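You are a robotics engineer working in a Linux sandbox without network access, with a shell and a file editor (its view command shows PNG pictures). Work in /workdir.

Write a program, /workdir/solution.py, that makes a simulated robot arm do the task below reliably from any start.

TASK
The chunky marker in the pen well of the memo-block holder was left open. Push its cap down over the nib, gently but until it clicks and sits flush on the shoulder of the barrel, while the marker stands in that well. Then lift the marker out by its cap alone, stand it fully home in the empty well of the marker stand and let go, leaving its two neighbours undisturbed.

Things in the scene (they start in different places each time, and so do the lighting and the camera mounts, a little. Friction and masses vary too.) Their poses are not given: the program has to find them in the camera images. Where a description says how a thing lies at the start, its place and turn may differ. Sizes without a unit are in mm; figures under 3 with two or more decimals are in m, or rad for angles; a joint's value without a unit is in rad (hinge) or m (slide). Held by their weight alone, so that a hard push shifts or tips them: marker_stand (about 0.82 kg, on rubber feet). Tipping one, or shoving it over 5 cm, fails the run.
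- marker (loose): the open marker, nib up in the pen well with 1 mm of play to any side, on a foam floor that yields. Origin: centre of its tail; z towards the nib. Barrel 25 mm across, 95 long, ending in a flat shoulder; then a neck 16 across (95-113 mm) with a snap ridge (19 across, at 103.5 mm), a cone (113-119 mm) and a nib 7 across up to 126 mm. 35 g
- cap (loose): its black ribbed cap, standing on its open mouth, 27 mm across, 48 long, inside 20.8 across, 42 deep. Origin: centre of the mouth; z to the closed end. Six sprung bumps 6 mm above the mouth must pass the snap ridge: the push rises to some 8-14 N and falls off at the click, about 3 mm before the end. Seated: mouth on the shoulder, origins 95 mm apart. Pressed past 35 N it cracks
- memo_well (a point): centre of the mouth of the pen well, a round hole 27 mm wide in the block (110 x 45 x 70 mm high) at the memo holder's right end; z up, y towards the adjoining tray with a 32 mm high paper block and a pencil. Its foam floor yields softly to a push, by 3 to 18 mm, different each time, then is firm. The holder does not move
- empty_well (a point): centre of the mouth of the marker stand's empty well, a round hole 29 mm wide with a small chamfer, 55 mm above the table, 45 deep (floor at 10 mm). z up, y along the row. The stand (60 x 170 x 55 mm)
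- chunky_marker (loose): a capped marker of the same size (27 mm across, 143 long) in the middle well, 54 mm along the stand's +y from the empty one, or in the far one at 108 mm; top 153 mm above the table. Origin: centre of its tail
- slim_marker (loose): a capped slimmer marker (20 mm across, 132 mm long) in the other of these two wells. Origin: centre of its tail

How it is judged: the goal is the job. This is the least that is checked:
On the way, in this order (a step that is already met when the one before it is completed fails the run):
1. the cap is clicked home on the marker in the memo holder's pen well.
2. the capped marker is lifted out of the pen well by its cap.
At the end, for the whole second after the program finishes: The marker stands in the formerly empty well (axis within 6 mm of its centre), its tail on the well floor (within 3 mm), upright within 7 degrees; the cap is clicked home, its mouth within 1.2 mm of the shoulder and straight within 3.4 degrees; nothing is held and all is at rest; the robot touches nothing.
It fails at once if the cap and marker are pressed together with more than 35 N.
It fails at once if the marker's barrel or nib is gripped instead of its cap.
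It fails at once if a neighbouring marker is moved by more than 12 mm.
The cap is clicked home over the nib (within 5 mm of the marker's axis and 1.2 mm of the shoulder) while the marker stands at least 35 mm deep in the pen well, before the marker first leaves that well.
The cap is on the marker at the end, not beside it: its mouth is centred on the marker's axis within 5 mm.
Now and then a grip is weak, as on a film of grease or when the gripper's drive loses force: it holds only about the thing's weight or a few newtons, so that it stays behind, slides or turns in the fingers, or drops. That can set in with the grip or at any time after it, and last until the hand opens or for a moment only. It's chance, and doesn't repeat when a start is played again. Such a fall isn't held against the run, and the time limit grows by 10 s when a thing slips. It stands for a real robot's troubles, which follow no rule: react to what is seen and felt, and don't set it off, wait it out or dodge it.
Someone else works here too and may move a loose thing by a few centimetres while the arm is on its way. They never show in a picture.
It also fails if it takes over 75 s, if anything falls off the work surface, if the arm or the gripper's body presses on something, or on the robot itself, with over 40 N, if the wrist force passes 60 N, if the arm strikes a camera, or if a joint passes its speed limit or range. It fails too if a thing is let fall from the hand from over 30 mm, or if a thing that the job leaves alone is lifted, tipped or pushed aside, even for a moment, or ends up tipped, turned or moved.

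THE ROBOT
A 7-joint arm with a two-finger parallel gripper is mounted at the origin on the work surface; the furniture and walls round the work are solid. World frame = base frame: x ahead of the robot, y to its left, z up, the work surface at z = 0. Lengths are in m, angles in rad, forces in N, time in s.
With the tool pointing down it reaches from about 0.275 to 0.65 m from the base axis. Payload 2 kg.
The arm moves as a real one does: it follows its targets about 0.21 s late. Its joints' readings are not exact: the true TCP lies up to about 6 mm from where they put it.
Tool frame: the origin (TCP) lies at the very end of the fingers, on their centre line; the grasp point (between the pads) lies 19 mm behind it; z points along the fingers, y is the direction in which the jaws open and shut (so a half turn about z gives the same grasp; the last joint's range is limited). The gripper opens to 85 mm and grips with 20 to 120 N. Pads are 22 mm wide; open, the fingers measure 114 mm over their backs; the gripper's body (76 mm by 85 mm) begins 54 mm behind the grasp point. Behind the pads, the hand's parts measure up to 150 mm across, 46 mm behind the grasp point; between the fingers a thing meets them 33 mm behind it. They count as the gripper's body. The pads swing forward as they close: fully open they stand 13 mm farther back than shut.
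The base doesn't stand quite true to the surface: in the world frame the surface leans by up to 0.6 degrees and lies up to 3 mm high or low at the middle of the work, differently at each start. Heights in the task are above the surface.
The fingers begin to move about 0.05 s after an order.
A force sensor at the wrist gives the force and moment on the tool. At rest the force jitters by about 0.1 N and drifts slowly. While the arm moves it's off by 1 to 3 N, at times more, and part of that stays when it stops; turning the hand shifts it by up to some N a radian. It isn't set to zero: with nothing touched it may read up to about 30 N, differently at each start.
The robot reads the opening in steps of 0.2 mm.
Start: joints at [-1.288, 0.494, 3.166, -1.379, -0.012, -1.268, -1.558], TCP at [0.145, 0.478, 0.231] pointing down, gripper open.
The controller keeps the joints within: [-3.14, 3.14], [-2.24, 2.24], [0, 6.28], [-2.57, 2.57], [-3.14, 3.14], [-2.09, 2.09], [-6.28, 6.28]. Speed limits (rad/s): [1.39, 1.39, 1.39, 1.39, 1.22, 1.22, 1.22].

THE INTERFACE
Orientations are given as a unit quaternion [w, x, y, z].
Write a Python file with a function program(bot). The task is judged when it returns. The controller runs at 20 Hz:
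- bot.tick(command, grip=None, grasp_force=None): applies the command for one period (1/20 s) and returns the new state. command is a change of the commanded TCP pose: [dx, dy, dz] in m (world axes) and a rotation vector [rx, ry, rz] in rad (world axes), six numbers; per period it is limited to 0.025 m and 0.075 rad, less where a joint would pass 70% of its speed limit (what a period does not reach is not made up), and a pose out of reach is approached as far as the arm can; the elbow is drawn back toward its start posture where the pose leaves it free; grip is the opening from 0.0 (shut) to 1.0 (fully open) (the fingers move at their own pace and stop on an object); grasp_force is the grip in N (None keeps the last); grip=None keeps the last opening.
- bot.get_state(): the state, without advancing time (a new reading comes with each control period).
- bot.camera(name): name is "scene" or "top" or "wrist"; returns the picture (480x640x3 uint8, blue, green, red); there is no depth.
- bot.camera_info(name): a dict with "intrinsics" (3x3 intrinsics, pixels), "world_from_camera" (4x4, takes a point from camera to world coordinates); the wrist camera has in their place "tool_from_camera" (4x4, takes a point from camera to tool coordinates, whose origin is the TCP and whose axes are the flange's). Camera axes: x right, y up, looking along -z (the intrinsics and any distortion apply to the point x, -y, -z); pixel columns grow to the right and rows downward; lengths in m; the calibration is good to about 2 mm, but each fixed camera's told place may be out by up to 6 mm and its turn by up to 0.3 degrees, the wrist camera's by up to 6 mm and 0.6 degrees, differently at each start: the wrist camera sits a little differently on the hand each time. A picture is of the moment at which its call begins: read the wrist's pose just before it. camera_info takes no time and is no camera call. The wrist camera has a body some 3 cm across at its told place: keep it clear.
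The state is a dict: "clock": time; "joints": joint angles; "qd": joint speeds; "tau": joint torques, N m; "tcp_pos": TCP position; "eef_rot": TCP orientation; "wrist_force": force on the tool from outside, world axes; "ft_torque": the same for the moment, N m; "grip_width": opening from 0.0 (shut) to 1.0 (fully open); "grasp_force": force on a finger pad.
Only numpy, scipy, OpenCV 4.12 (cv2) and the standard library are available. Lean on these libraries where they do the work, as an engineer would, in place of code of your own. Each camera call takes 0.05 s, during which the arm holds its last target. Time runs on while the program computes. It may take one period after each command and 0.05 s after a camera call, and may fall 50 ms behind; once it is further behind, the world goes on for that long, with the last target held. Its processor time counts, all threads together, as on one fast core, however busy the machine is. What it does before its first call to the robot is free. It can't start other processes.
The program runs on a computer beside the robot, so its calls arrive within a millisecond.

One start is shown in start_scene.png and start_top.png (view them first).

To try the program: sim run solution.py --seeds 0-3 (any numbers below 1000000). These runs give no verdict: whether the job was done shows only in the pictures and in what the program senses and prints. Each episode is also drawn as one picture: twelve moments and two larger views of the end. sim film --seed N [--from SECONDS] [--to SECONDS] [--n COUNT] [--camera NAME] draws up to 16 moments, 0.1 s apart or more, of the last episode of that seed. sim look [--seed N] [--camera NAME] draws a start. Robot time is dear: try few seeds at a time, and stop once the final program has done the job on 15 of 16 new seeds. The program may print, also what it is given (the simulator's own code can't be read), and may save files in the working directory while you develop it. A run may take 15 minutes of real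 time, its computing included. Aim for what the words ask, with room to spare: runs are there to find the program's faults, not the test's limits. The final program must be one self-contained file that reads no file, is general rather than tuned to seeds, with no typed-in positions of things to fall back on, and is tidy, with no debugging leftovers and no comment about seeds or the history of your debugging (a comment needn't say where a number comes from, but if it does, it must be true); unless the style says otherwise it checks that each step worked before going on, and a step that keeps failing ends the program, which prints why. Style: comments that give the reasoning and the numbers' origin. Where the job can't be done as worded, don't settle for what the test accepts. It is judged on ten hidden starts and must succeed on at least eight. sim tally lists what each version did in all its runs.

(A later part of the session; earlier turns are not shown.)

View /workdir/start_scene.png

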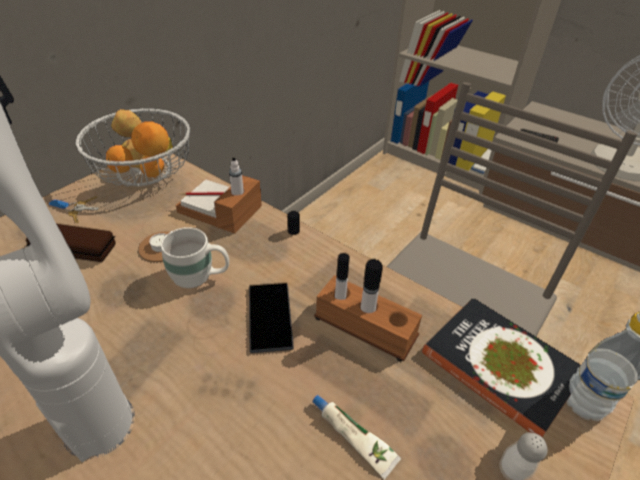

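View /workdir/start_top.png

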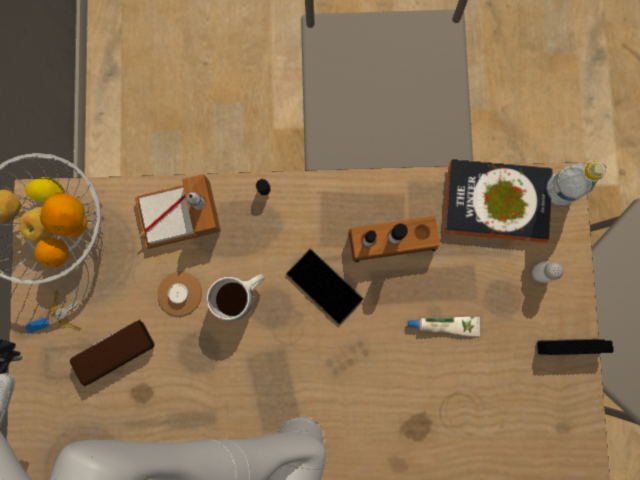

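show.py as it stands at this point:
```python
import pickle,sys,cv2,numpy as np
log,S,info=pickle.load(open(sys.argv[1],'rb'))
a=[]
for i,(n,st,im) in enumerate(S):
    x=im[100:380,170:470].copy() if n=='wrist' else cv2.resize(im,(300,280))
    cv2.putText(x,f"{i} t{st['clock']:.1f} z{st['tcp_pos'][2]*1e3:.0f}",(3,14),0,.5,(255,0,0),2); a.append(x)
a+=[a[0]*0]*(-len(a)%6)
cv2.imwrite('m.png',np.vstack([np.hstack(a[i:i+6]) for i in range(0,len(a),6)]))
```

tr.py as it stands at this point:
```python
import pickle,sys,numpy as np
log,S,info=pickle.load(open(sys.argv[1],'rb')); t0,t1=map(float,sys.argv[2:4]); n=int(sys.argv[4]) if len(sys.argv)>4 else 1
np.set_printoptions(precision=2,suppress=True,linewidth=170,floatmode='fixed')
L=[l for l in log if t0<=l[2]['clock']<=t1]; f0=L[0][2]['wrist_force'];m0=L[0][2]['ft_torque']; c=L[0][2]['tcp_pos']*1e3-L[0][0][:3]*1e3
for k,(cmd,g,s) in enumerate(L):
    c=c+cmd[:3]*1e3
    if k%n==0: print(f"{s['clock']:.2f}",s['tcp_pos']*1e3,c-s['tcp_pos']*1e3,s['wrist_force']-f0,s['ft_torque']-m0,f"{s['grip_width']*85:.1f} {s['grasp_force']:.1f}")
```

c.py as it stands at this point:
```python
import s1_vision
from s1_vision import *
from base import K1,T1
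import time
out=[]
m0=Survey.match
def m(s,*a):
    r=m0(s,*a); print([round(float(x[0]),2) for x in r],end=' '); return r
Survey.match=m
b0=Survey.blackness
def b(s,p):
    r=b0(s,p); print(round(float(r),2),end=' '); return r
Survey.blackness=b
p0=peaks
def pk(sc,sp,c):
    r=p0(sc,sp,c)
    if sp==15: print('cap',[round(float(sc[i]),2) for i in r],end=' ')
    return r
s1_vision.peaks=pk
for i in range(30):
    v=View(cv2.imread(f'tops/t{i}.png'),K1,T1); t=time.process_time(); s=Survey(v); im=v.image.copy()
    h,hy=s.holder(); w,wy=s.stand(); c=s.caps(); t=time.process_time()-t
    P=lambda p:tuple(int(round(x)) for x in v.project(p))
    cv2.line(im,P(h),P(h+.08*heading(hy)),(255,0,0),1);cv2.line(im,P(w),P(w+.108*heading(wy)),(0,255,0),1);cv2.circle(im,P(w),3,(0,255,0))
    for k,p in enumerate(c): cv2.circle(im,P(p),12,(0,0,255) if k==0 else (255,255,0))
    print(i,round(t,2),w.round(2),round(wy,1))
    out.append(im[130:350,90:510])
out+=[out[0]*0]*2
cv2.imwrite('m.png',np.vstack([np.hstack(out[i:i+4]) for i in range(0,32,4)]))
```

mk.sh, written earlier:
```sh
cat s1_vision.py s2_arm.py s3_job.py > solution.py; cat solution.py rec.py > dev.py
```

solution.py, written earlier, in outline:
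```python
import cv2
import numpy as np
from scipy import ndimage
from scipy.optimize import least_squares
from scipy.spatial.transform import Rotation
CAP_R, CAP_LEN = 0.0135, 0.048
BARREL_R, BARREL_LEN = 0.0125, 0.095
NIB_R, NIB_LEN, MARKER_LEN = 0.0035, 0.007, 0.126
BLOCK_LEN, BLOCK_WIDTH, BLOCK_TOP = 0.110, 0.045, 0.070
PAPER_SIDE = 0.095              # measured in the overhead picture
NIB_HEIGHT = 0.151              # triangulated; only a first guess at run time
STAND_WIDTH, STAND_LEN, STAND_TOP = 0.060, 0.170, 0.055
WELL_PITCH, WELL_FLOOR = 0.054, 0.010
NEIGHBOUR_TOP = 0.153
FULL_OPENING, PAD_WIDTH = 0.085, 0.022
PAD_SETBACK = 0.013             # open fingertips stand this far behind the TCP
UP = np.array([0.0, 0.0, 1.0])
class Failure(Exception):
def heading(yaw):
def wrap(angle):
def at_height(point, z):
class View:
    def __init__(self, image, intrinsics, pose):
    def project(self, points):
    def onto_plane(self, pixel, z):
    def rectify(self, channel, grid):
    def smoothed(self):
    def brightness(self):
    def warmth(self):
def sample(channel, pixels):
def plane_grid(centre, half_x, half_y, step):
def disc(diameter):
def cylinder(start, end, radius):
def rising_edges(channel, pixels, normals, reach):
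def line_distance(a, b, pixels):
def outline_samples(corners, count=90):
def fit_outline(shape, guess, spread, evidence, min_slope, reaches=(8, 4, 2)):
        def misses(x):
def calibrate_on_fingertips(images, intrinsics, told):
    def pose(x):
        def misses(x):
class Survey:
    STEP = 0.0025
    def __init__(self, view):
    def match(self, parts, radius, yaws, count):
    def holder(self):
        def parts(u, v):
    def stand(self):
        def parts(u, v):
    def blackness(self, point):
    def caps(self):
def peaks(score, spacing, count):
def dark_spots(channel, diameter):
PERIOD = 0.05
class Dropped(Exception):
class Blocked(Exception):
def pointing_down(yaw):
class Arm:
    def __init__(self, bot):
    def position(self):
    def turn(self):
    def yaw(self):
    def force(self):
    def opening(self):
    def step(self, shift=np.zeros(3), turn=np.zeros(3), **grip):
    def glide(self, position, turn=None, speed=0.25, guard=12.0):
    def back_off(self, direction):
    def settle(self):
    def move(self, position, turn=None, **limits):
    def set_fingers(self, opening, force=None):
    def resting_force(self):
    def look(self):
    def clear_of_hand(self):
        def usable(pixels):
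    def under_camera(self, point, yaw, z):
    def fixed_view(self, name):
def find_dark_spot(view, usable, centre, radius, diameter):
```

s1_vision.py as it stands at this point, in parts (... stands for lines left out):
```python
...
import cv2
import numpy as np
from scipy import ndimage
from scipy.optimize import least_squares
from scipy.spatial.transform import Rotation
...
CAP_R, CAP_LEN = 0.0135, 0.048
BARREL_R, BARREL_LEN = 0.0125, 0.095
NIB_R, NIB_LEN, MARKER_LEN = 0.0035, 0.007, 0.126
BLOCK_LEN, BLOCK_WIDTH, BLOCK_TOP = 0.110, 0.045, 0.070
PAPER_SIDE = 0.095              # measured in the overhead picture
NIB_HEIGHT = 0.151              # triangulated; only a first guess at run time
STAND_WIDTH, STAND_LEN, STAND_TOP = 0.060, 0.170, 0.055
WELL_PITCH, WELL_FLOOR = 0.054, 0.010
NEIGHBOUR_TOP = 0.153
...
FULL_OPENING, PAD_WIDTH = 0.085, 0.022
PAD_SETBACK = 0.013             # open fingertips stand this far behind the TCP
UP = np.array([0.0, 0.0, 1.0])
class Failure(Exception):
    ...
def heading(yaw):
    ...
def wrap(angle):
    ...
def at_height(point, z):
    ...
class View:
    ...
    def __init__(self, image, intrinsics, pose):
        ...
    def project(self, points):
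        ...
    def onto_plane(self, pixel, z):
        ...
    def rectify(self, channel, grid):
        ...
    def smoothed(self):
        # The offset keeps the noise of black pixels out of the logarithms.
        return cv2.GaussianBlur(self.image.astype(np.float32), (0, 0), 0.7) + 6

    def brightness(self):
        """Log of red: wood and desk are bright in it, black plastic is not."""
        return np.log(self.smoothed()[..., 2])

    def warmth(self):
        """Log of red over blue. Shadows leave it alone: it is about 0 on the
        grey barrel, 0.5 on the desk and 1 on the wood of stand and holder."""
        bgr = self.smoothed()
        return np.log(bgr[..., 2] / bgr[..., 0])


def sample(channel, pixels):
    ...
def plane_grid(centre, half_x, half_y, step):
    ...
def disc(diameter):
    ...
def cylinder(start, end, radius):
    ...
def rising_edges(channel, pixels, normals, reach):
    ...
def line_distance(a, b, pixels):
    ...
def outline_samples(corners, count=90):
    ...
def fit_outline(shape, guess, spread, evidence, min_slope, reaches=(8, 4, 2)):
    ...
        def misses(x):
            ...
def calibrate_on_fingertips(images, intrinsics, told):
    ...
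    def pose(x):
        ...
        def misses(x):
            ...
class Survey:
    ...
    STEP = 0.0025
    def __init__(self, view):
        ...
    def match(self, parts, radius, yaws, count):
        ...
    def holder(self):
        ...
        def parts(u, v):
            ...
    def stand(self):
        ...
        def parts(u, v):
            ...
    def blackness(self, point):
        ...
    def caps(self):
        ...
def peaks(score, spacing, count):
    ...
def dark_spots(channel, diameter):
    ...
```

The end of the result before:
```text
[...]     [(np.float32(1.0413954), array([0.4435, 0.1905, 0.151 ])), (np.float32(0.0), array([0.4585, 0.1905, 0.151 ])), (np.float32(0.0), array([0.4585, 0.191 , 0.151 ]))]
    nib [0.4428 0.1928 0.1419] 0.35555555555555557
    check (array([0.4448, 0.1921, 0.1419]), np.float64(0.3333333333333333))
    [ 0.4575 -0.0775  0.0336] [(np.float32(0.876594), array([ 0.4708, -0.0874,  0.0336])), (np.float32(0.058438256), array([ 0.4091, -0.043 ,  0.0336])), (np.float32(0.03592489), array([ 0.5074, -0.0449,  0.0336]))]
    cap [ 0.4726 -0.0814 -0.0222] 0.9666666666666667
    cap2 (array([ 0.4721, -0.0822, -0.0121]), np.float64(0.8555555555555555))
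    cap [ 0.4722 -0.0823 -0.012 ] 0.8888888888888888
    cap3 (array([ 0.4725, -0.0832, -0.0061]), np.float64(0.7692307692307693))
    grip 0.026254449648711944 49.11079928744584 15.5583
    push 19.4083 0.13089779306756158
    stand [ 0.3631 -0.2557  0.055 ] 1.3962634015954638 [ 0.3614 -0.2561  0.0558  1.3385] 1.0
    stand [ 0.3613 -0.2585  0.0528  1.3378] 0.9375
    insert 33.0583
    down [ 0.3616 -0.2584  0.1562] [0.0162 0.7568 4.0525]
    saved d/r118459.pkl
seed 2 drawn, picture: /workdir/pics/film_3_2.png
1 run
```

```bash
cd /workdir; python3 show.py d/r118459.pkl; python3 tr.py d/r118459.pkl 19.3 26 2; echo; python3 tr.py d/r118459.pkl 33 37 3
```

View /workdir/m.png

View /workdir/pics/film_3_2.png

```text
19.31 [442.75 192.74 171.77] [0.00 0.00 0.00] [0.00 0.00 0.00] [0.00 0.00 0.00] 26.3 49.1
19.41 [442.76 192.76 171.78] [-0.01 -0.02 -0.01] [-0.07 -0.06 -0.07] [-0.00 -0.01 -0.00] 26.3 49.1
19.51 [442.80 192.79 171.65] [-0.05 -0.05 -2.38] [ 0.02 -0.04  0.08] [-0.01 -0.01 -0.04] 26.3 49.1
19.61 [442.83 192.80 170.66] [-0.08 -0.06 -3.89] [-0.05 -0.26  0.07] [-0.02 -0.00 -0.01] 26.3 49.1
19.71 [442.80 192.79 168.84] [-0.05 -0.04 -4.57] [-0.10 -0.35  0.20] [-0.01 -0.01 -0.01] 26.3 49.1
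19.81 [442.79 192.79 166.62] [-0.04 -0.04 -4.85] [0.02 0.04 0.06] [-0.01 -0.02 -0.03] 26.3 49.1
19.91 [442.79 192.77 164.23] [-0.04 -0.03 -4.96] [-0.29 -0.10 -0.22] [-0.01 -0.01 -0.01] 26.3 49.1
20.01 [442.78 192.77 161.77] [-0.03 -0.03 -4.99] [-0.14 -0.41 -0.02] [-0.01 -0.01 -0.02] 26.3 49.1
20.11 [442.79 192.77 159.29] [-0.04 -0.03 -5.02] [-0.00 -0.02 -0.06] [-0.01 -0.01 -0.01] 26.3 49.1
20.21 [442.77 192.77 156.78] [-0.02 -0.03 -5.01] [ 0.01  0.21 -0.09] [-0.02 -0.02 -0.04] 26.3 49.1
20.31 [442.77 192.78 154.29] [-0.02 -0.04 -5.02] [ 0.20 -0.22  0.24] [-0.00 -0.01 -0.01] 26.3 49.1
20.41 [442.77 192.77 151.80] [-0.02 -0.03 -5.03] [ 0.14 -0.11 -0.06] [-0.01 -0.02 -0.02] 26.3 49.1
20.51 [442.77 192.77 149.29] [-0.02 -0.03 -5.02] [-0.29  0.09 -0.09] [-0.01 -0.01 -0.02] 26.3 49.1
20.61 [442.77 192.77 146.79] [-0.02 -0.03 -5.02] [0.18 0.31 0.16] [-0.00 -0.02 -0.02] 26.3 49.1
20.71 [442.76 192.78 144.40] [-0.01 -0.04 -3.33] [0.43 0.23 0.06] [-0.00 -0.02 -0.02] 26.3 49.1
20.81 [442.81 192.80 142.71] [-0.06 -0.06 -2.34] [-0.18  0.06  0.59] [-0.01 -0.00 -0.03] 26.3 49.1
20.91 [442.92 192.86 141.66] [-0.17 -0.12 -1.99] [-0.13 -0.12  1.07] [-0.01  0.00 -0.02] 26.3 49.1
21.01 [442.97 192.86 140.85] [-0.22 -0.12 -1.87] [0.25 0.12 1.05] [-0.01 -0.01 -0.02] 26.3 49.1
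21.11 [442.96 192.87 140.06] [-0.21 -0.13 -1.79] [0.01 0.18 0.92] [-0.01 -0.01 -0.00] 26.3 49.1
21.21 [442.97 192.88 139.33] [-0.22 -0.14 -1.76] [-0.14  0.12  1.07] [-0.01 -0.03 -0.02] 26.3 49.1
21.31 [442.96 192.88 138.62] [-0.21 -0.14 -1.75] [-0.05  0.22  0.93] [-0.00 -0.01 -0.02] 26.3 49.1
21.41 [442.97 192.88 137.92] [-0.22 -0.14 -1.74] [ 0.09 -0.15  0.81] [-0.01 -0.01 -0.01] 26.3 49.1
21.51 [442.96 192.88 137.21] [-0.21 -0.14 -1.74] [0.16 0.04 0.85] [ 0.00 -0.02 -0.03] 26.3 49.1
21.61 [442.98 192.88 136.53] [-0.23 -0.14 -1.75] [-0.07  0.01  0.73] [-0.02 -0.02 -0.03] 26.3 49.1
21.71 [442.97 192.88 135.82] [-0.22 -0.14 -1.75] [ 0.10 -0.04  1.09] [ 0.00 -0.02 -0.03] 26.3 49.1
21.81 [442.97 192.89 135.12] [-0.22 -0.15 -1.75] [ 0.01 -0.07  0.72] [ 0.00 -0.03 -0.01] 26.3 49.1
21.91 [442.99 192.89 134.43] [-0.24 -0.15 -1.76] [ 0.14 -0.21  1.23] [ 0.02 -0.02 -0.02] 26.3 49.1
22.01 [443.14 192.98 133.96] [-0.40 -0.23 -1.99] [ 0.28 -0.21  2.64] [ 0.01 -0.04 -0.02] 26.3 49.2
22.11 [443.39 193.09 133.64] [-0.64 -0.35 -2.37] [ 0.04 -0.15  3.67] [-0.01 -0.02 -0.01] 26.3 49.3
22.21 [443.65 193.20 133.35] [-0.90 -0.46 -2.78] [ 0.17 -0.10  4.83] [ 0.00 -0.01 -0.01] 26.3 49.4
22.31 [443.88 193.29 133.04] [-1.13 -0.55 -3.17] [ 0.13 -0.05  5.78] [-0.02 -0.01 -0.02] 26.3 49.5
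22.41 [444.09 193.36 132.70] [-1.34 -0.62 -3.51] [-0.05 -0.45  7.00] [-0.06  0.01 -0.03] 26.3 49.6
22.51 [444.33 193.47 132.38] [-1.58 -0.73 -3.83] [-0.05 -0.22  7.60] [-0.03 -0.01 -0.03] 26.3 49.8
22.61 [444.61 193.56 132.12] [-1.86 -0.82 -4.17] [-0.10 -0.43  8.89] [-0.05  0.01 -0.02] 26.3 49.9
22.71 [444.85 193.67 131.86] [-2.10 -0.93 -4.46] [-0.13 -0.24  8.61] [-0.09 -0.01 -0.01] 26.3 49.9
22.81 [444.00 193.31 130.10] [-1.25 -0.57 -3.34] [-0.03 -0.13  0.70] [-0.02  0.02 -0.03] 26.3 49.2
22.91 [443.47 193.25 128.66] [-0.72 -0.50 -2.60] [-0.11  0.25  4.43] [ 0.14 -0.04 -0.02] 26.3 49.4
23.01 [443.75 193.52 128.47] [-1.00 -0.78 -3.11] [-0.47  0.22  6.06] [ 0.07  0.12 -0.01] 26.3 49.6
23.11 [443.92 193.63 128.27] [-1.17 -0.89 -3.57] [-0.73 -0.18  7.79] [ 0.03  0.20 -0.05] 26.3 49.7
23.21 [444.12 193.71 128.09] [-1.37 -0.97 -3.98] [-0.80  0.00  9.23] [-0.02  0.26 -0.02] 26.3 49.9
23.31 [444.30 193.80 127.93] [-1.55 -1.06 -4.36] [-1.04 -0.15 10.71] [-0.07  0.32 -0.01] 26.3 50.0
23.41 [444.50 193.87 127.78] [-1.75 -1.13 -4.68] [-1.18 -0.09 11.74] [-0.08  0.38 -0.03] 26.3 50.1
23.51 [444.68 193.93 127.64] [-1.93 -1.19 -4.98] [-1.47 -0.32 12.97] [-0.12  0.41 -0.01] 26.3 50.2
23.61 [444.85 194.01 127.53] [-2.10 -1.27 -5.26] [-1.44 -0.30 13.84] [-0.13  0.48 -0.02] 26.3 50.3
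23.71 [445.01 194.07 127.43] [-2.26 -1.33 -5.52] [-1.76 -0.44 14.62] [-0.15  0.49 -0.02] 26.3 50.4
23.81 [445.15 194.13 127.33] [-2.40 -1.39 -5.74] [-1.91 -0.62 15.64] [-0.16  0.51 -0.03] 26.3 50.5
23.91 [445.29 194.19 127.25] [-2.54 -1.44 -5.95] [-1.88 -0.56 16.30] [-0.18  0.53 -0.03] 26.3 50.5
24.01 [445.42 194.23 127.16] [-2.67 -1.49 -6.13] [-1.86 -0.56 16.78] [-0.18  0.54 -0.01] 26.3 50.6
24.11 [445.53 194.28 127.10] [-2.78 -1.54 -6.30] [-1.81 -0.40 17.56] [-0.19  0.58 -0.03] 26.3 50.6
24.21 [445.64 194.32 127.04] [-2.89 -1.58 -6.45] [-1.95 -0.59 17.99] [-0.21  0.58 -0.03] 26.3 50.7
24.31 [445.74 194.36 126.98] [-2.99 -1.62 -6.59] [-2.00 -0.73 18.19] [-0.21  0.60 -0.02] 26.3 50.7
24.41 [445.80 194.39 126.92] [-3.06 -1.65 -6.72] [-2.04 -0.74 18.85] [-0.23  0.61 -0.02] 26.3 50.8
24.51 [445.88 194.43 126.88] [-3.13 -1.69 -6.84] [-2.03 -0.79 19.16] [-0.24  0.63 -0.03] 26.3 50.8
24.61 [445.95 194.45 126.83] [-3.20 -1.71 -6.93] [-2.10 -0.76 19.47] [-0.24  0.64 -0.04] 26.3 50.9
24.71 [446.00 194.47 126.79] [-3.25 -1.73 -7.02] [-2.37 -0.85 19.94] [-0.25  0.66 -0.02] 26.3 50.9
24.81 [446.07 194.50 126.76] [-3.32 -1.76 -7.11] [-2.13 -0.68 20.08] [-0.23  0.66 -0.04] 26.3 50.9
24.96 [446.16 194.54 126.74] [-3.42 -1.80 -6.80] [-2.04 -0.75 20.20] [-0.23  0.65 -0.04] 26.3 50.9
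25.06 [446.09 194.51 126.80] [-3.34 -1.77 -5.40] [-2.05 -0.78 19.35] [-0.25  0.62 -0.02] 26.3 50.9
25.16 [445.86 194.40 127.08] [-3.11 -1.66 -3.05] [-1.65 -0.58 16.26] [-0.18  0.54 -0.02] 26.3 50.7
25.26 [445.30 194.13 127.64] [-2.55 -1.39 -0.70] [-1.06 -0.47 11.25] [-0.11  0.39 -0.03] 26.3 50.1
25.36 [444.50 193.78 128.40] [-1.75 -1.04  1.41] [-0.95 -0.19  5.73] [-0.04  0.21 -0.02] 26.3 49.6
25.46 [443.65 193.39 129.23] [-0.91 -0.65  2.70] [-0.24  0.08  0.65] [ 0.06  0.01 -0.02] 26.3 49.1
25.56 [443.19 193.13 130.46] [-0.45 -0.39  2.26] [ 0.08 -0.24  0.69] [ 0.05 -0.04 -0.03] 26.3 49.1
25.66 [443.01 192.96 131.65] [-0.26 -0.22  1.12] [ 0.10 -0.06  0.41] [ 0.01 -0.04 -0.02] 26.3 49.1
25.76 [442.89 192.86 132.29] [-0.14 -0.12  0.48] [ 0.32 -0.10 -0.15] [ 0.04 -0.04 -0.03] 26.3 49.1
25.86 [442.84 192.85 132.56] [-0.09 -0.10  0.21] [ 0.27 -0.06 -0.39] [ 0.03 -0.05 -0.03] 26.3 49.1

33.01 [ 361.14 -258.34  184.75] [0.00 0.00 0.00] [0.00 0.00 0.00] [0.00 0.00 0.00] 26.3 49.2
33.16 [ 361.17 -258.39  184.67] [-0.03  0.05 -1.43] [-0.11  0.09  0.24] [-0.01 -0.02 -0.03] 26.3 49.2
33.31 [ 361.17 -258.40  183.58] [-0.03  0.06 -2.58] [-0.09  0.17  0.00] [-0.01 -0.01 -0.01] 26.3 49.2
33.46 [ 361.15 -258.39  181.65] [-0.02  0.05 -2.91] [0.01 0.21 0.30] [-0.00  0.00 -0.00] 26.3 49.2
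33.61 [ 361.10 -258.36  179.46] [ 0.03  0.02 -2.96] [-0.06  0.21  0.29] [-0.01  0.02 -0.01] 26.3 49.2
33.76 [ 361.13 -258.38  177.25] [ 0.00  0.04 -3.01] [-0.21 -0.09  0.18] [-0.02  0.00  0.02] 26.3 49.2
33.91 [ 361.12 -258.38  175.00] [ 0.01  0.04 -3.01] [-0.30 -0.11  0.09] [ 0.00  0.02 -0.00] 26.3 49.2
34.06 [ 361.13 -258.38  172.75] [ 0.01  0.04 -3.01] [0.23 0.13 0.40] [-0.01  0.01 -0.01] 26.3 49.2
34.21 [ 361.13 -258.38  170.50] [ 0.00  0.03 -3.01] [0.12 0.26 0.12] [-0.02  0.01  0.01] 26.3 49.2
34.41 [ 361.15 -258.39  167.60] [-0.01  0.04 -2.36] [-0.19  0.41  0.20] [-0.00  0.02  0.00] 26.3 49.2
34.56 [ 361.13 -258.38  165.76] [ 0.00  0.04 -2.77] [-0.20  0.50  0.10] [-0.01 -0.00  0.00] 26.3 49.2
34.71 [ 361.14 -258.37  163.69] [-0.00  0.03 -2.95] [-0.17  0.07 -0.04] [-0.00  0.01  0.00] 26.3 49.2
34.86 [ 361.11 -258.36  161.48] [ 0.03  0.02 -2.98] [-0.01  0.08  0.06] [-0.01  0.00 -0.01] 26.3 49.2
35.01 [ 361.13 -258.37  159.25] [ 0.01  0.03 -3.00] [-0.31  0.34 -0.06] [0.01 0.00 0.01] 26.3 49.2
35.16 [ 361.13 -258.36  157.01] [ 0.01  0.02 -3.01] [-0.22  0.19  0.79] [ 0.05  0.01 -0.01] 26.3 49.2
```

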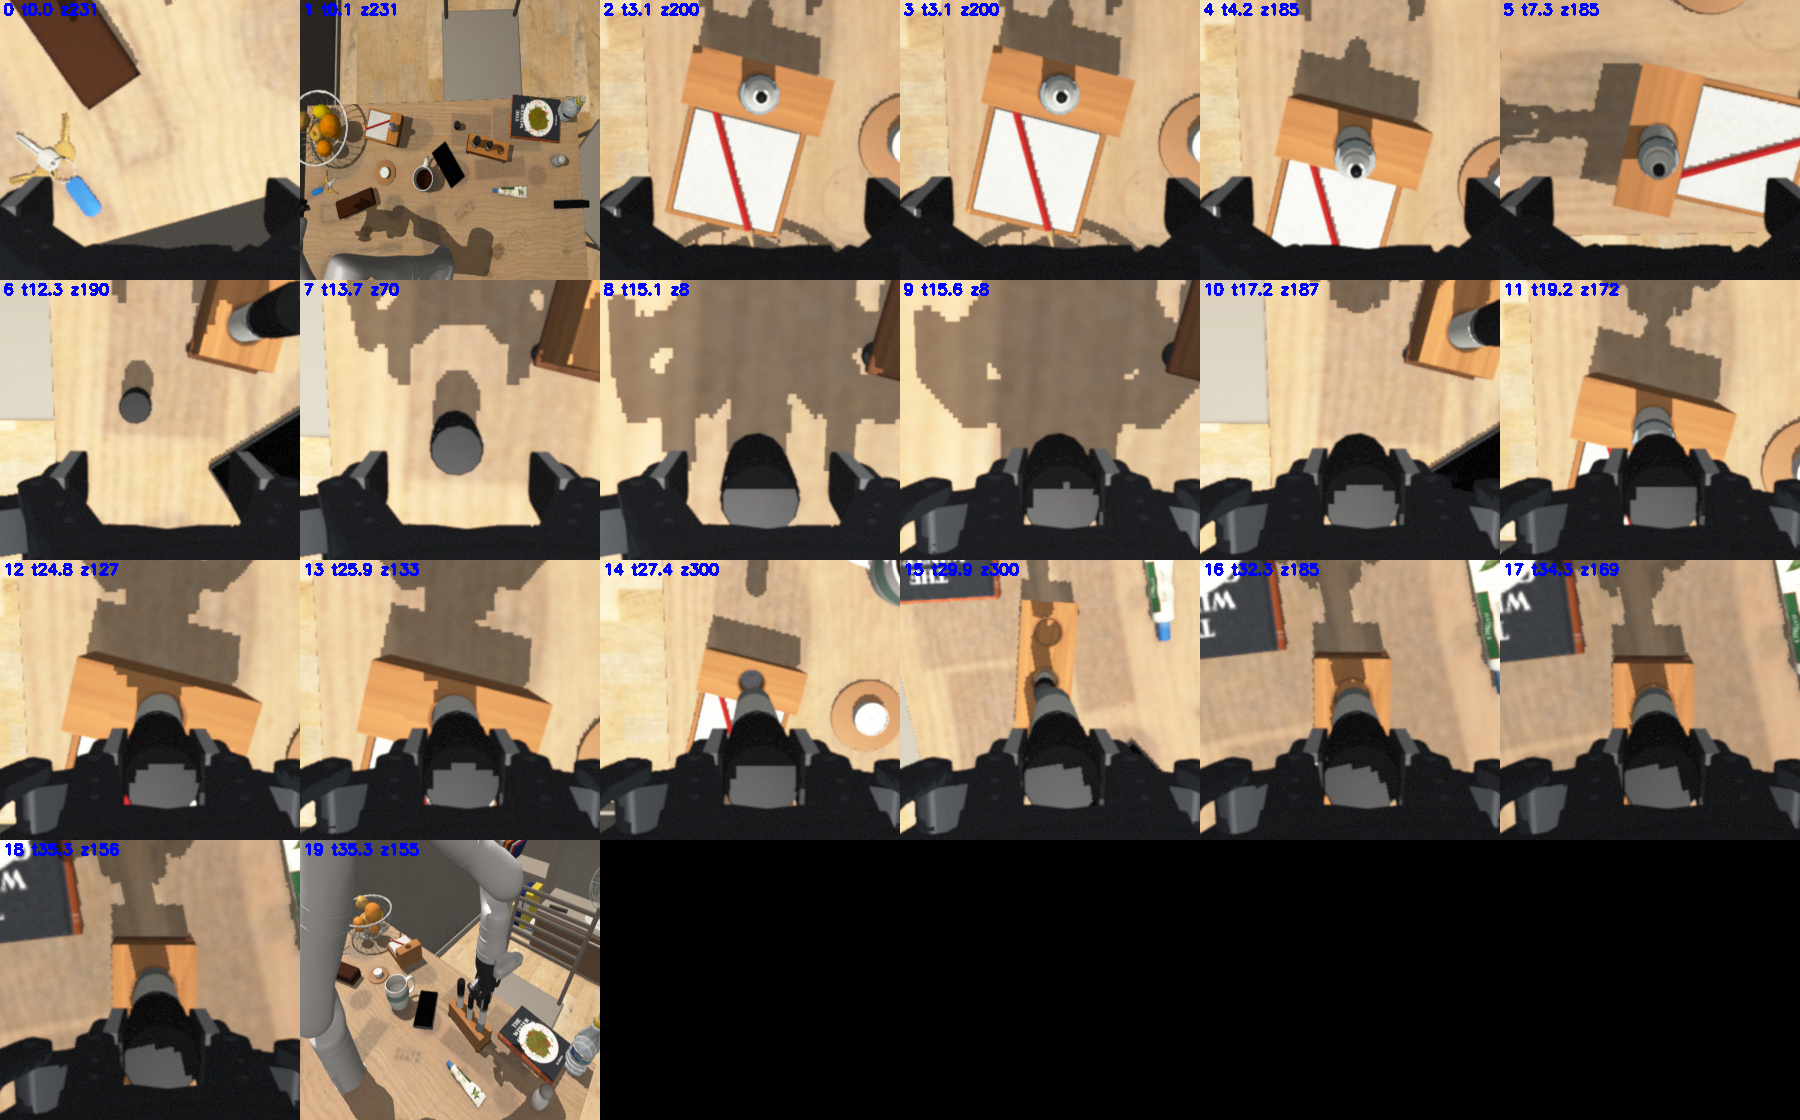

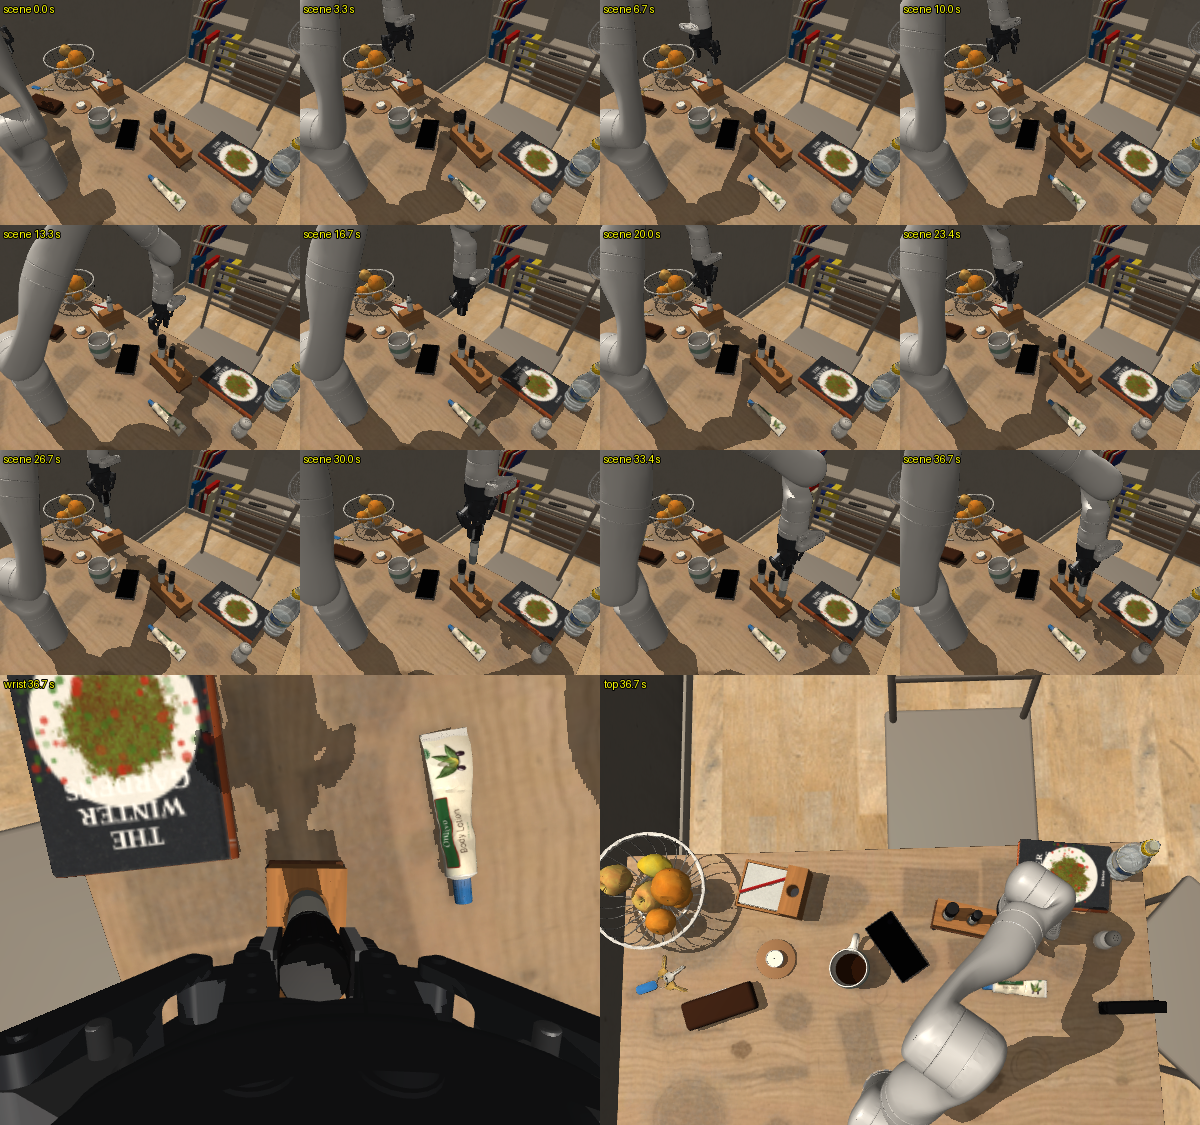

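```bash
cd /workdir; python3 - <<'E'
s=open('s1_vision.py').read()
s=s.replace('''    def warmth(self):''','''    def red(self):
        return self.smoothed()[..., 2]

    def warmth(self):''')
open('s1_vision.py','w').write(s)
E
sh mk.sh
cat > off.py <<'E'
from solution import *
import pickle
np.set_printoptions(precision=2,suppress=True,linewidth=170)
class FB:
    def __init__(s,f): s.log,s.S,s.info=pickle.load(open(f,'rb')); s.i=0
    def get_state(s): return s.S[s.i][1]
    def camera(s,n): return s.S[s.i][2]
    def camera_info(s,n): return s.info[n]
def load(f,idx=(0,2)):
    b=FB(f); a=Arm(b); a.mount=calibrate_on_fingertips([b.S[i][2] for i in idx],a.intrinsics,a.mount)
    def V(i): b.i=i; return a.look()
    return b,a,V
def draw(v,shapes,c,w=60,z=4):
    c=np.round(c); im=cv2.resize(cv2.getRectSubPix(v.image,(2*w+1,2*w+1),tuple(map(float,c))),None,fx=z,fy=z,interpolation=cv2.INTER_CUBIC)
    for P in shapes:
        h=cv2.convexHull(((v.project(P)-c+w+.5)*z-.5).astype(np.float32)); cv2.polylines(im,[np.int32(h*16)],True,(0,255,0),1,cv2.LINE_AA,4)
    return im
def tile(a,n=4):
    a=list(a)+[a[0]*0]*(-len(a)%n); cv2.imwrite('m.png',np.vstack([np.hstack(a[i:i+n]) for i in range(0,len(a),n)]))
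E
cat > c.py <<'E'
from off import *
b,a,V=load('d/r118459.pkl'); print(b.info['wrist']['tool_from_camera'])
out=[]
vs=[V(i) for i in (2,4,5)]; us=a.clear_of_hand()
sh=lambda p:cylinder(p[:3]-UP*NIB_LEN,p[:3],p[3])
p,s=fit_outline(sh,[.4435,.191,.147,NIB_R],[.003,.003,.008,.001],[(v,v.red(),us) for v in vs[:2]],5,(4,3,2));print(p*1e3,s)
print(fit_outline(sh,p,[.003,.003,.0001,.001],[(v,v.red(),us) for v in vs[2:]],5,(4,3,2))[0]*1e3)
out+=[draw(v,[sh(p)],v.project(p[:3]),30,8)[:480,:480] for v in vs]
sh=lambda p:cylinder(p[:3],p[:3]+UP*CAP_LEN,p[3])
ev=[]
for i in (6,7,8):
    v=V(i); ev.append((v,v.red(),a.clear_of_hand()))
for e in ([0],[1],[2],[0,1],[1,2],[0,1,2]):
    p,s=fit_outline(sh,[.4725,-.082,-.008,CAP_R],[.005,.005,.008,.0005 if len(e)>1 else 1e-5],[ev[k] for k in e],5);print(e,p*1e3,s)
out+=[draw(v,[sh(p)],v.project(p[:3]+UP*.024))[:480,:480] for v,_,_ in ev]
for i in (15,16,17,18):
    v=V(i); us=a.clear_of_hand(); top = lambda px: us(px) & (px[..., 1] < 225)
    for ch,ms in((-v.warmth(),.03),):
        p,s=fit_outline(stand_shape,[.3614,-.2561,.048,1.338],[.005,.005,.0005,.1],[(v,ch,top)],ms,(8,4,2));print(i,p*1e3,s)
    out.append(draw(v,[stand_shape(p),cylinder(p[:3]-UP*1e-5,p[:3],.0165)],v.project(p[:3]))[:480,:480])
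out+=[draw(V(i),[],np.array([325,260]))[:480,:480] for i in (10,14)]
tile(out)
E
python3 c.py
```

View /workdir/m.png

```text
[[-0.   -0.98 -0.18 -0.05]
 [-1.    0.   -0.    0.  ]
 [ 0.    0.18 -0.98 -0.15]
 [ 0.    0.    0.    1.  ]]
[443.3  191.15 152.13   2.8 ] 1.0
[443.59 192.68 152.13   3.34]
[0] [472.25 -82.92 -12.68  13.5 ] 0.9555555555555556
[1] [472.29 -83.37  -8.44  13.5 ] 0.8444444444444444
[2] [472.59 -83.8   -5.05  13.5 ] 0.6461538461538462
[0, 1] [472.22 -83.6   -7.62  13.41] 0.8444444444444444
[1, 2] [472.46 -84.56  -5.49  13.63] 0.5671641791044776
[0, 1, 2] [472.24 -83.97  -6.22  13.41] 0.5074626865671642
15 [ 361.43 -256.11   55.66 1336.69] 1.0
16 [ 361.24 -258.48   52.99 1338.16] 0.9565217391304348
17 [ 360.9  -258.23   48.31 1336.14] 0.7619047619047619
18 [ 360.64 -258.27   48.16 1338.11] 0.75
```

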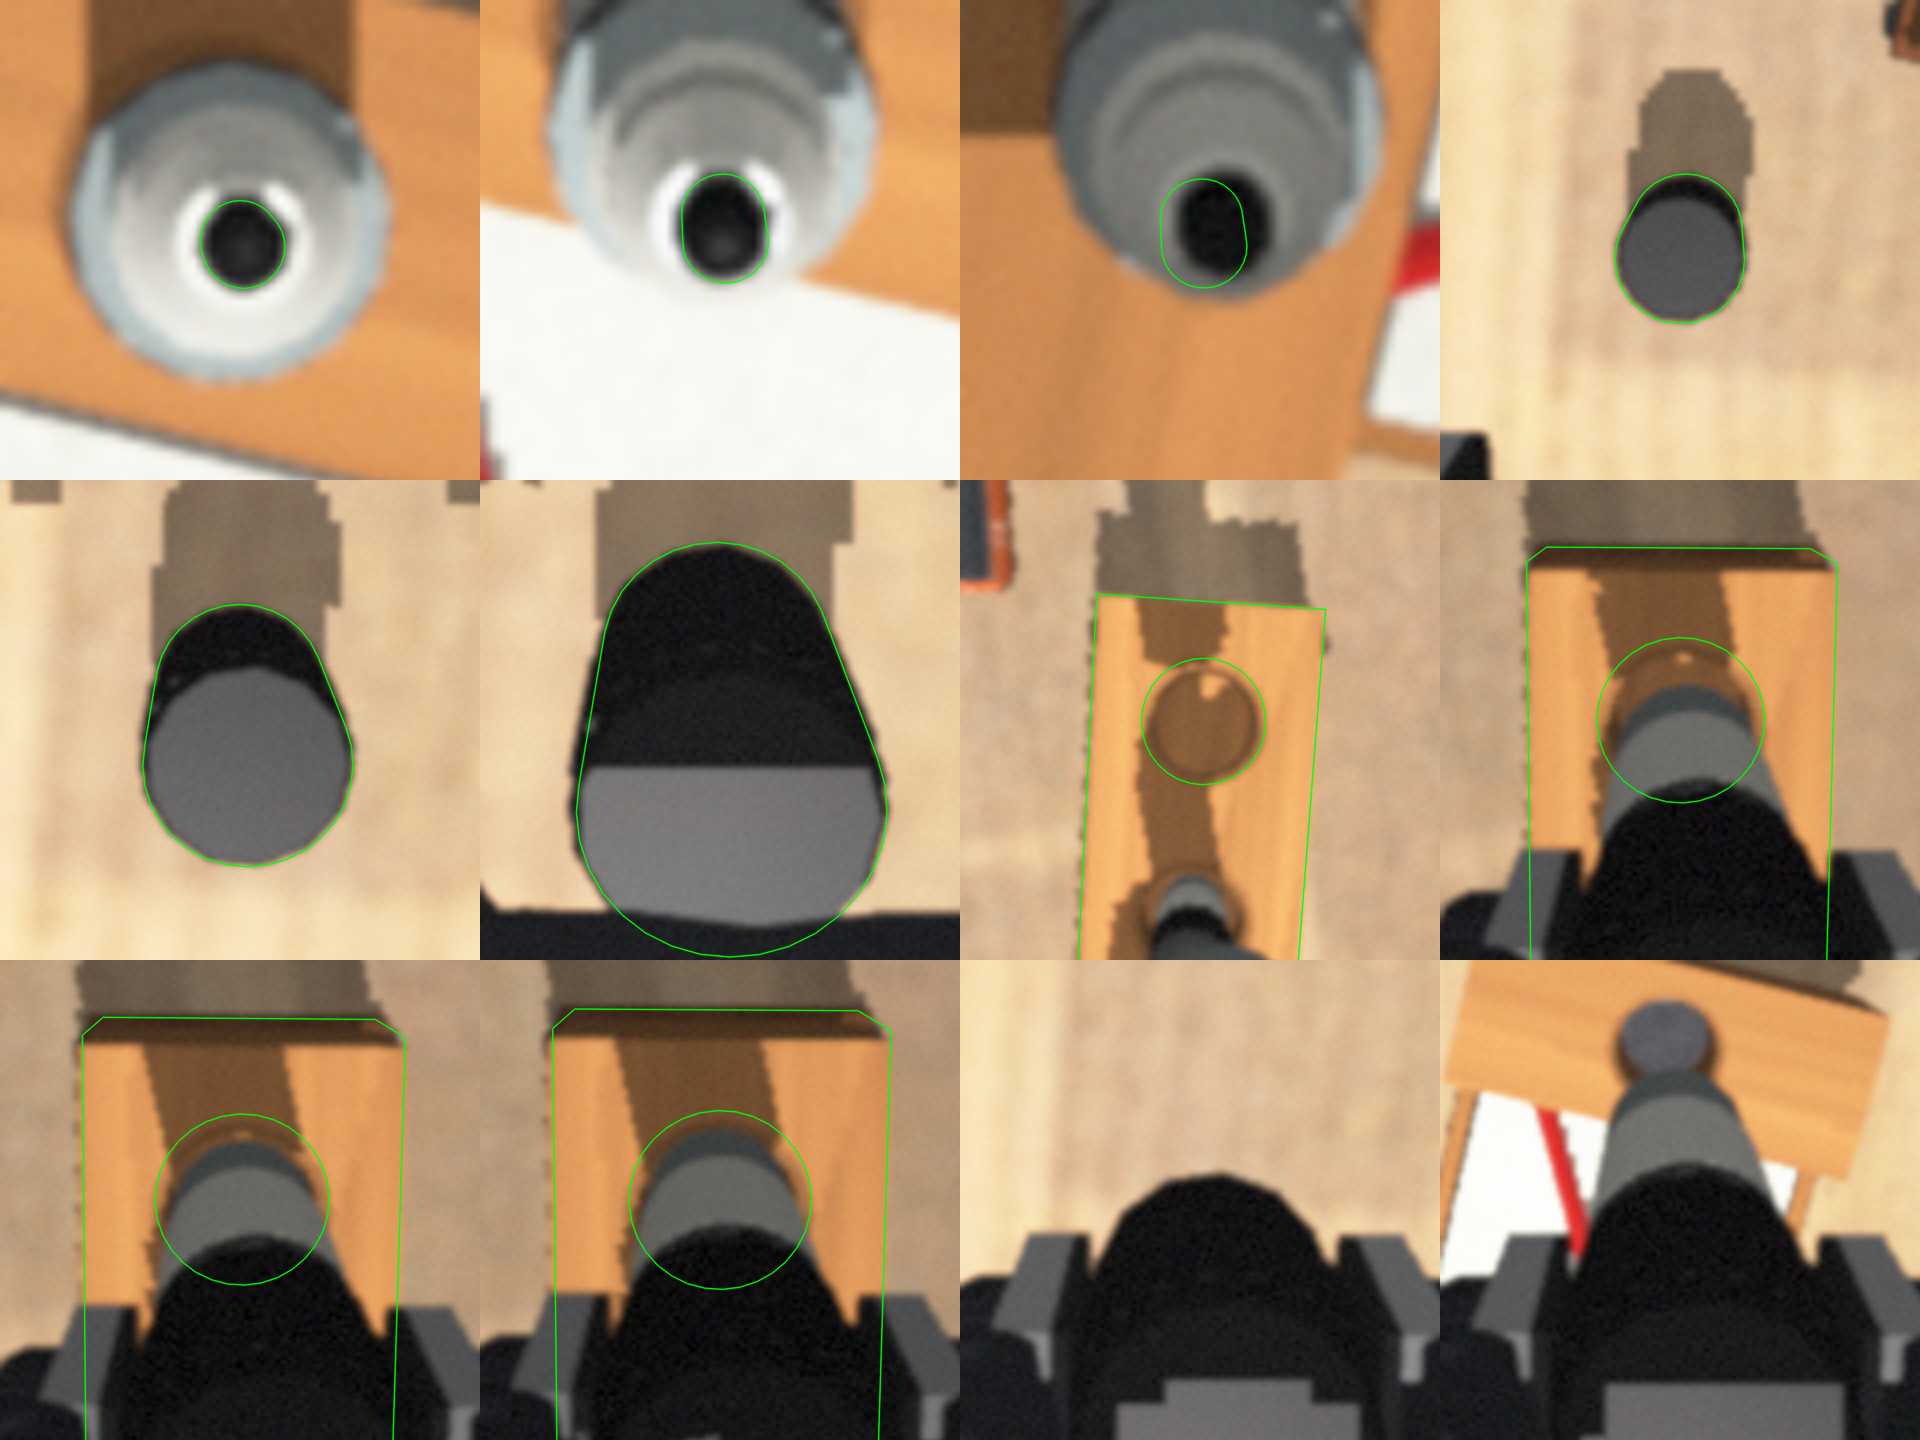

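```bash
cd /workdir; cat > c.py <<'E'
from off import *
b,a,V=load('d/r118459.pkl')
out=[]
vs=[V(i) for i in (2,4,5)]; us=a.clear_of_hand()
def fr(p,rt): 
    return np.vstack([cylinder(p[:3]-UP*NIB_LEN,p[:3],p[3])[:32],cylinder(p[:3]-UP*NIB_LEN,p[:3],p[3]*rt)[32:]])
for rt in (.3,.5,.7):
  sh=lambda p:fr(p,rt)
  p,s=fit_outline(sh,[.4435,.191,.147,NIB_R],[.003,.003,.008,.001],[(v,v.red(),us) for v in vs[:2]],5,(4,3,2));print(rt,p*1e3,s)
  print(fit_outline(sh,p,[.003,.003,.0001,.001],[(v,v.red(),us) for v in vs[2:]],5,(4,3,2))[0]*1e3)
for i in (9,10,14,16,17,18):
    v=V(i); t=View(v.image,a.intrinsics,a.mount)
    sh=lambda p:cylinder(np.array([0,0,.016]),np.array([p[0],p[1],.111]),BARREL_R)
    if i>10: p,s=fit_outline(sh,[0,0],[.005,.003],[(t,t.warmth(),lambda px:px[...,1]<256)],.03);print(i,p*1e3,s)
    else: p=[0,0]
    t.image=(255*(t.image/255)**.5).astype(np.uint8)
    out.append(draw(t,[sh(p),cylinder(np.array([0,0,-.032]),np.array([0,0,.016]),CAP_R)],np.array([325,260]),40,6)[:480,:480])
l,S,I=pickle.load(open('d/p1.pkl','rb'))
out+=[draw(View(S[9][1],I['intrinsics'],np.eye(4)),[],np.array([210,95]),40,6)[:480,:480],draw(View(S[2][1],I['intrinsics'],np.eye(4)),[],np.array([110,40]),40,6)[:480,:480]]
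tile(out)
R0=None
for c,g,s in b.log:
    if 21<s['clock']<26 and int(s['clock']*20)%8==0:
        R=Rotation.from_quat(s['eef_rot'],scalar_first=True); R0=R0 or R; print(round(s['clock'],1),np.degrees((R*R0.inv()).as_rotvec()))
E
python3 c.py
```

View /workdir/m.png

```text
0.3 [443.33 191.15 156.35   3.13] 0.9333333333333333
[443.57 192.81 156.35   4.26]
0.5 [443.32 191.21 155.43   3.14] 1.0
[442.75 192.59 155.44   3.33]
0.7 [443.24 191.31 153.58   3.09] 1.0
[443.03 192.63 153.58   3.25]
14 [ 0.15 -0.49] 0.6060606060606061
16 [-0.1 -0.1] 0.7575757575757576
17 [-0.17 -0.18] 0.696969696969697
18 [-0.32 -0.74] 0.696969696969697
21.2 [0. 0. 0.]
21.6 [ 0. -0.  0.]
22.0 [ 0.02 -0.03  0.  ]
22.4 [ 0.1  -0.23  0.  ]
22.8 [ 0.1  -0.23 -0.  ]
23.2 [ 0.14 -0.27  0.02]
23.6 [ 0.21 -0.44  0.02]
24.0 [ 0.27 -0.57  0.02]
24.4 [ 0.3  -0.65  0.02]
24.8 [ 0.33 -0.71  0.02]
25.2 [ 0.29 -0.62  0.02]
25.6 [ 0.02 -0.04  0.01]
```

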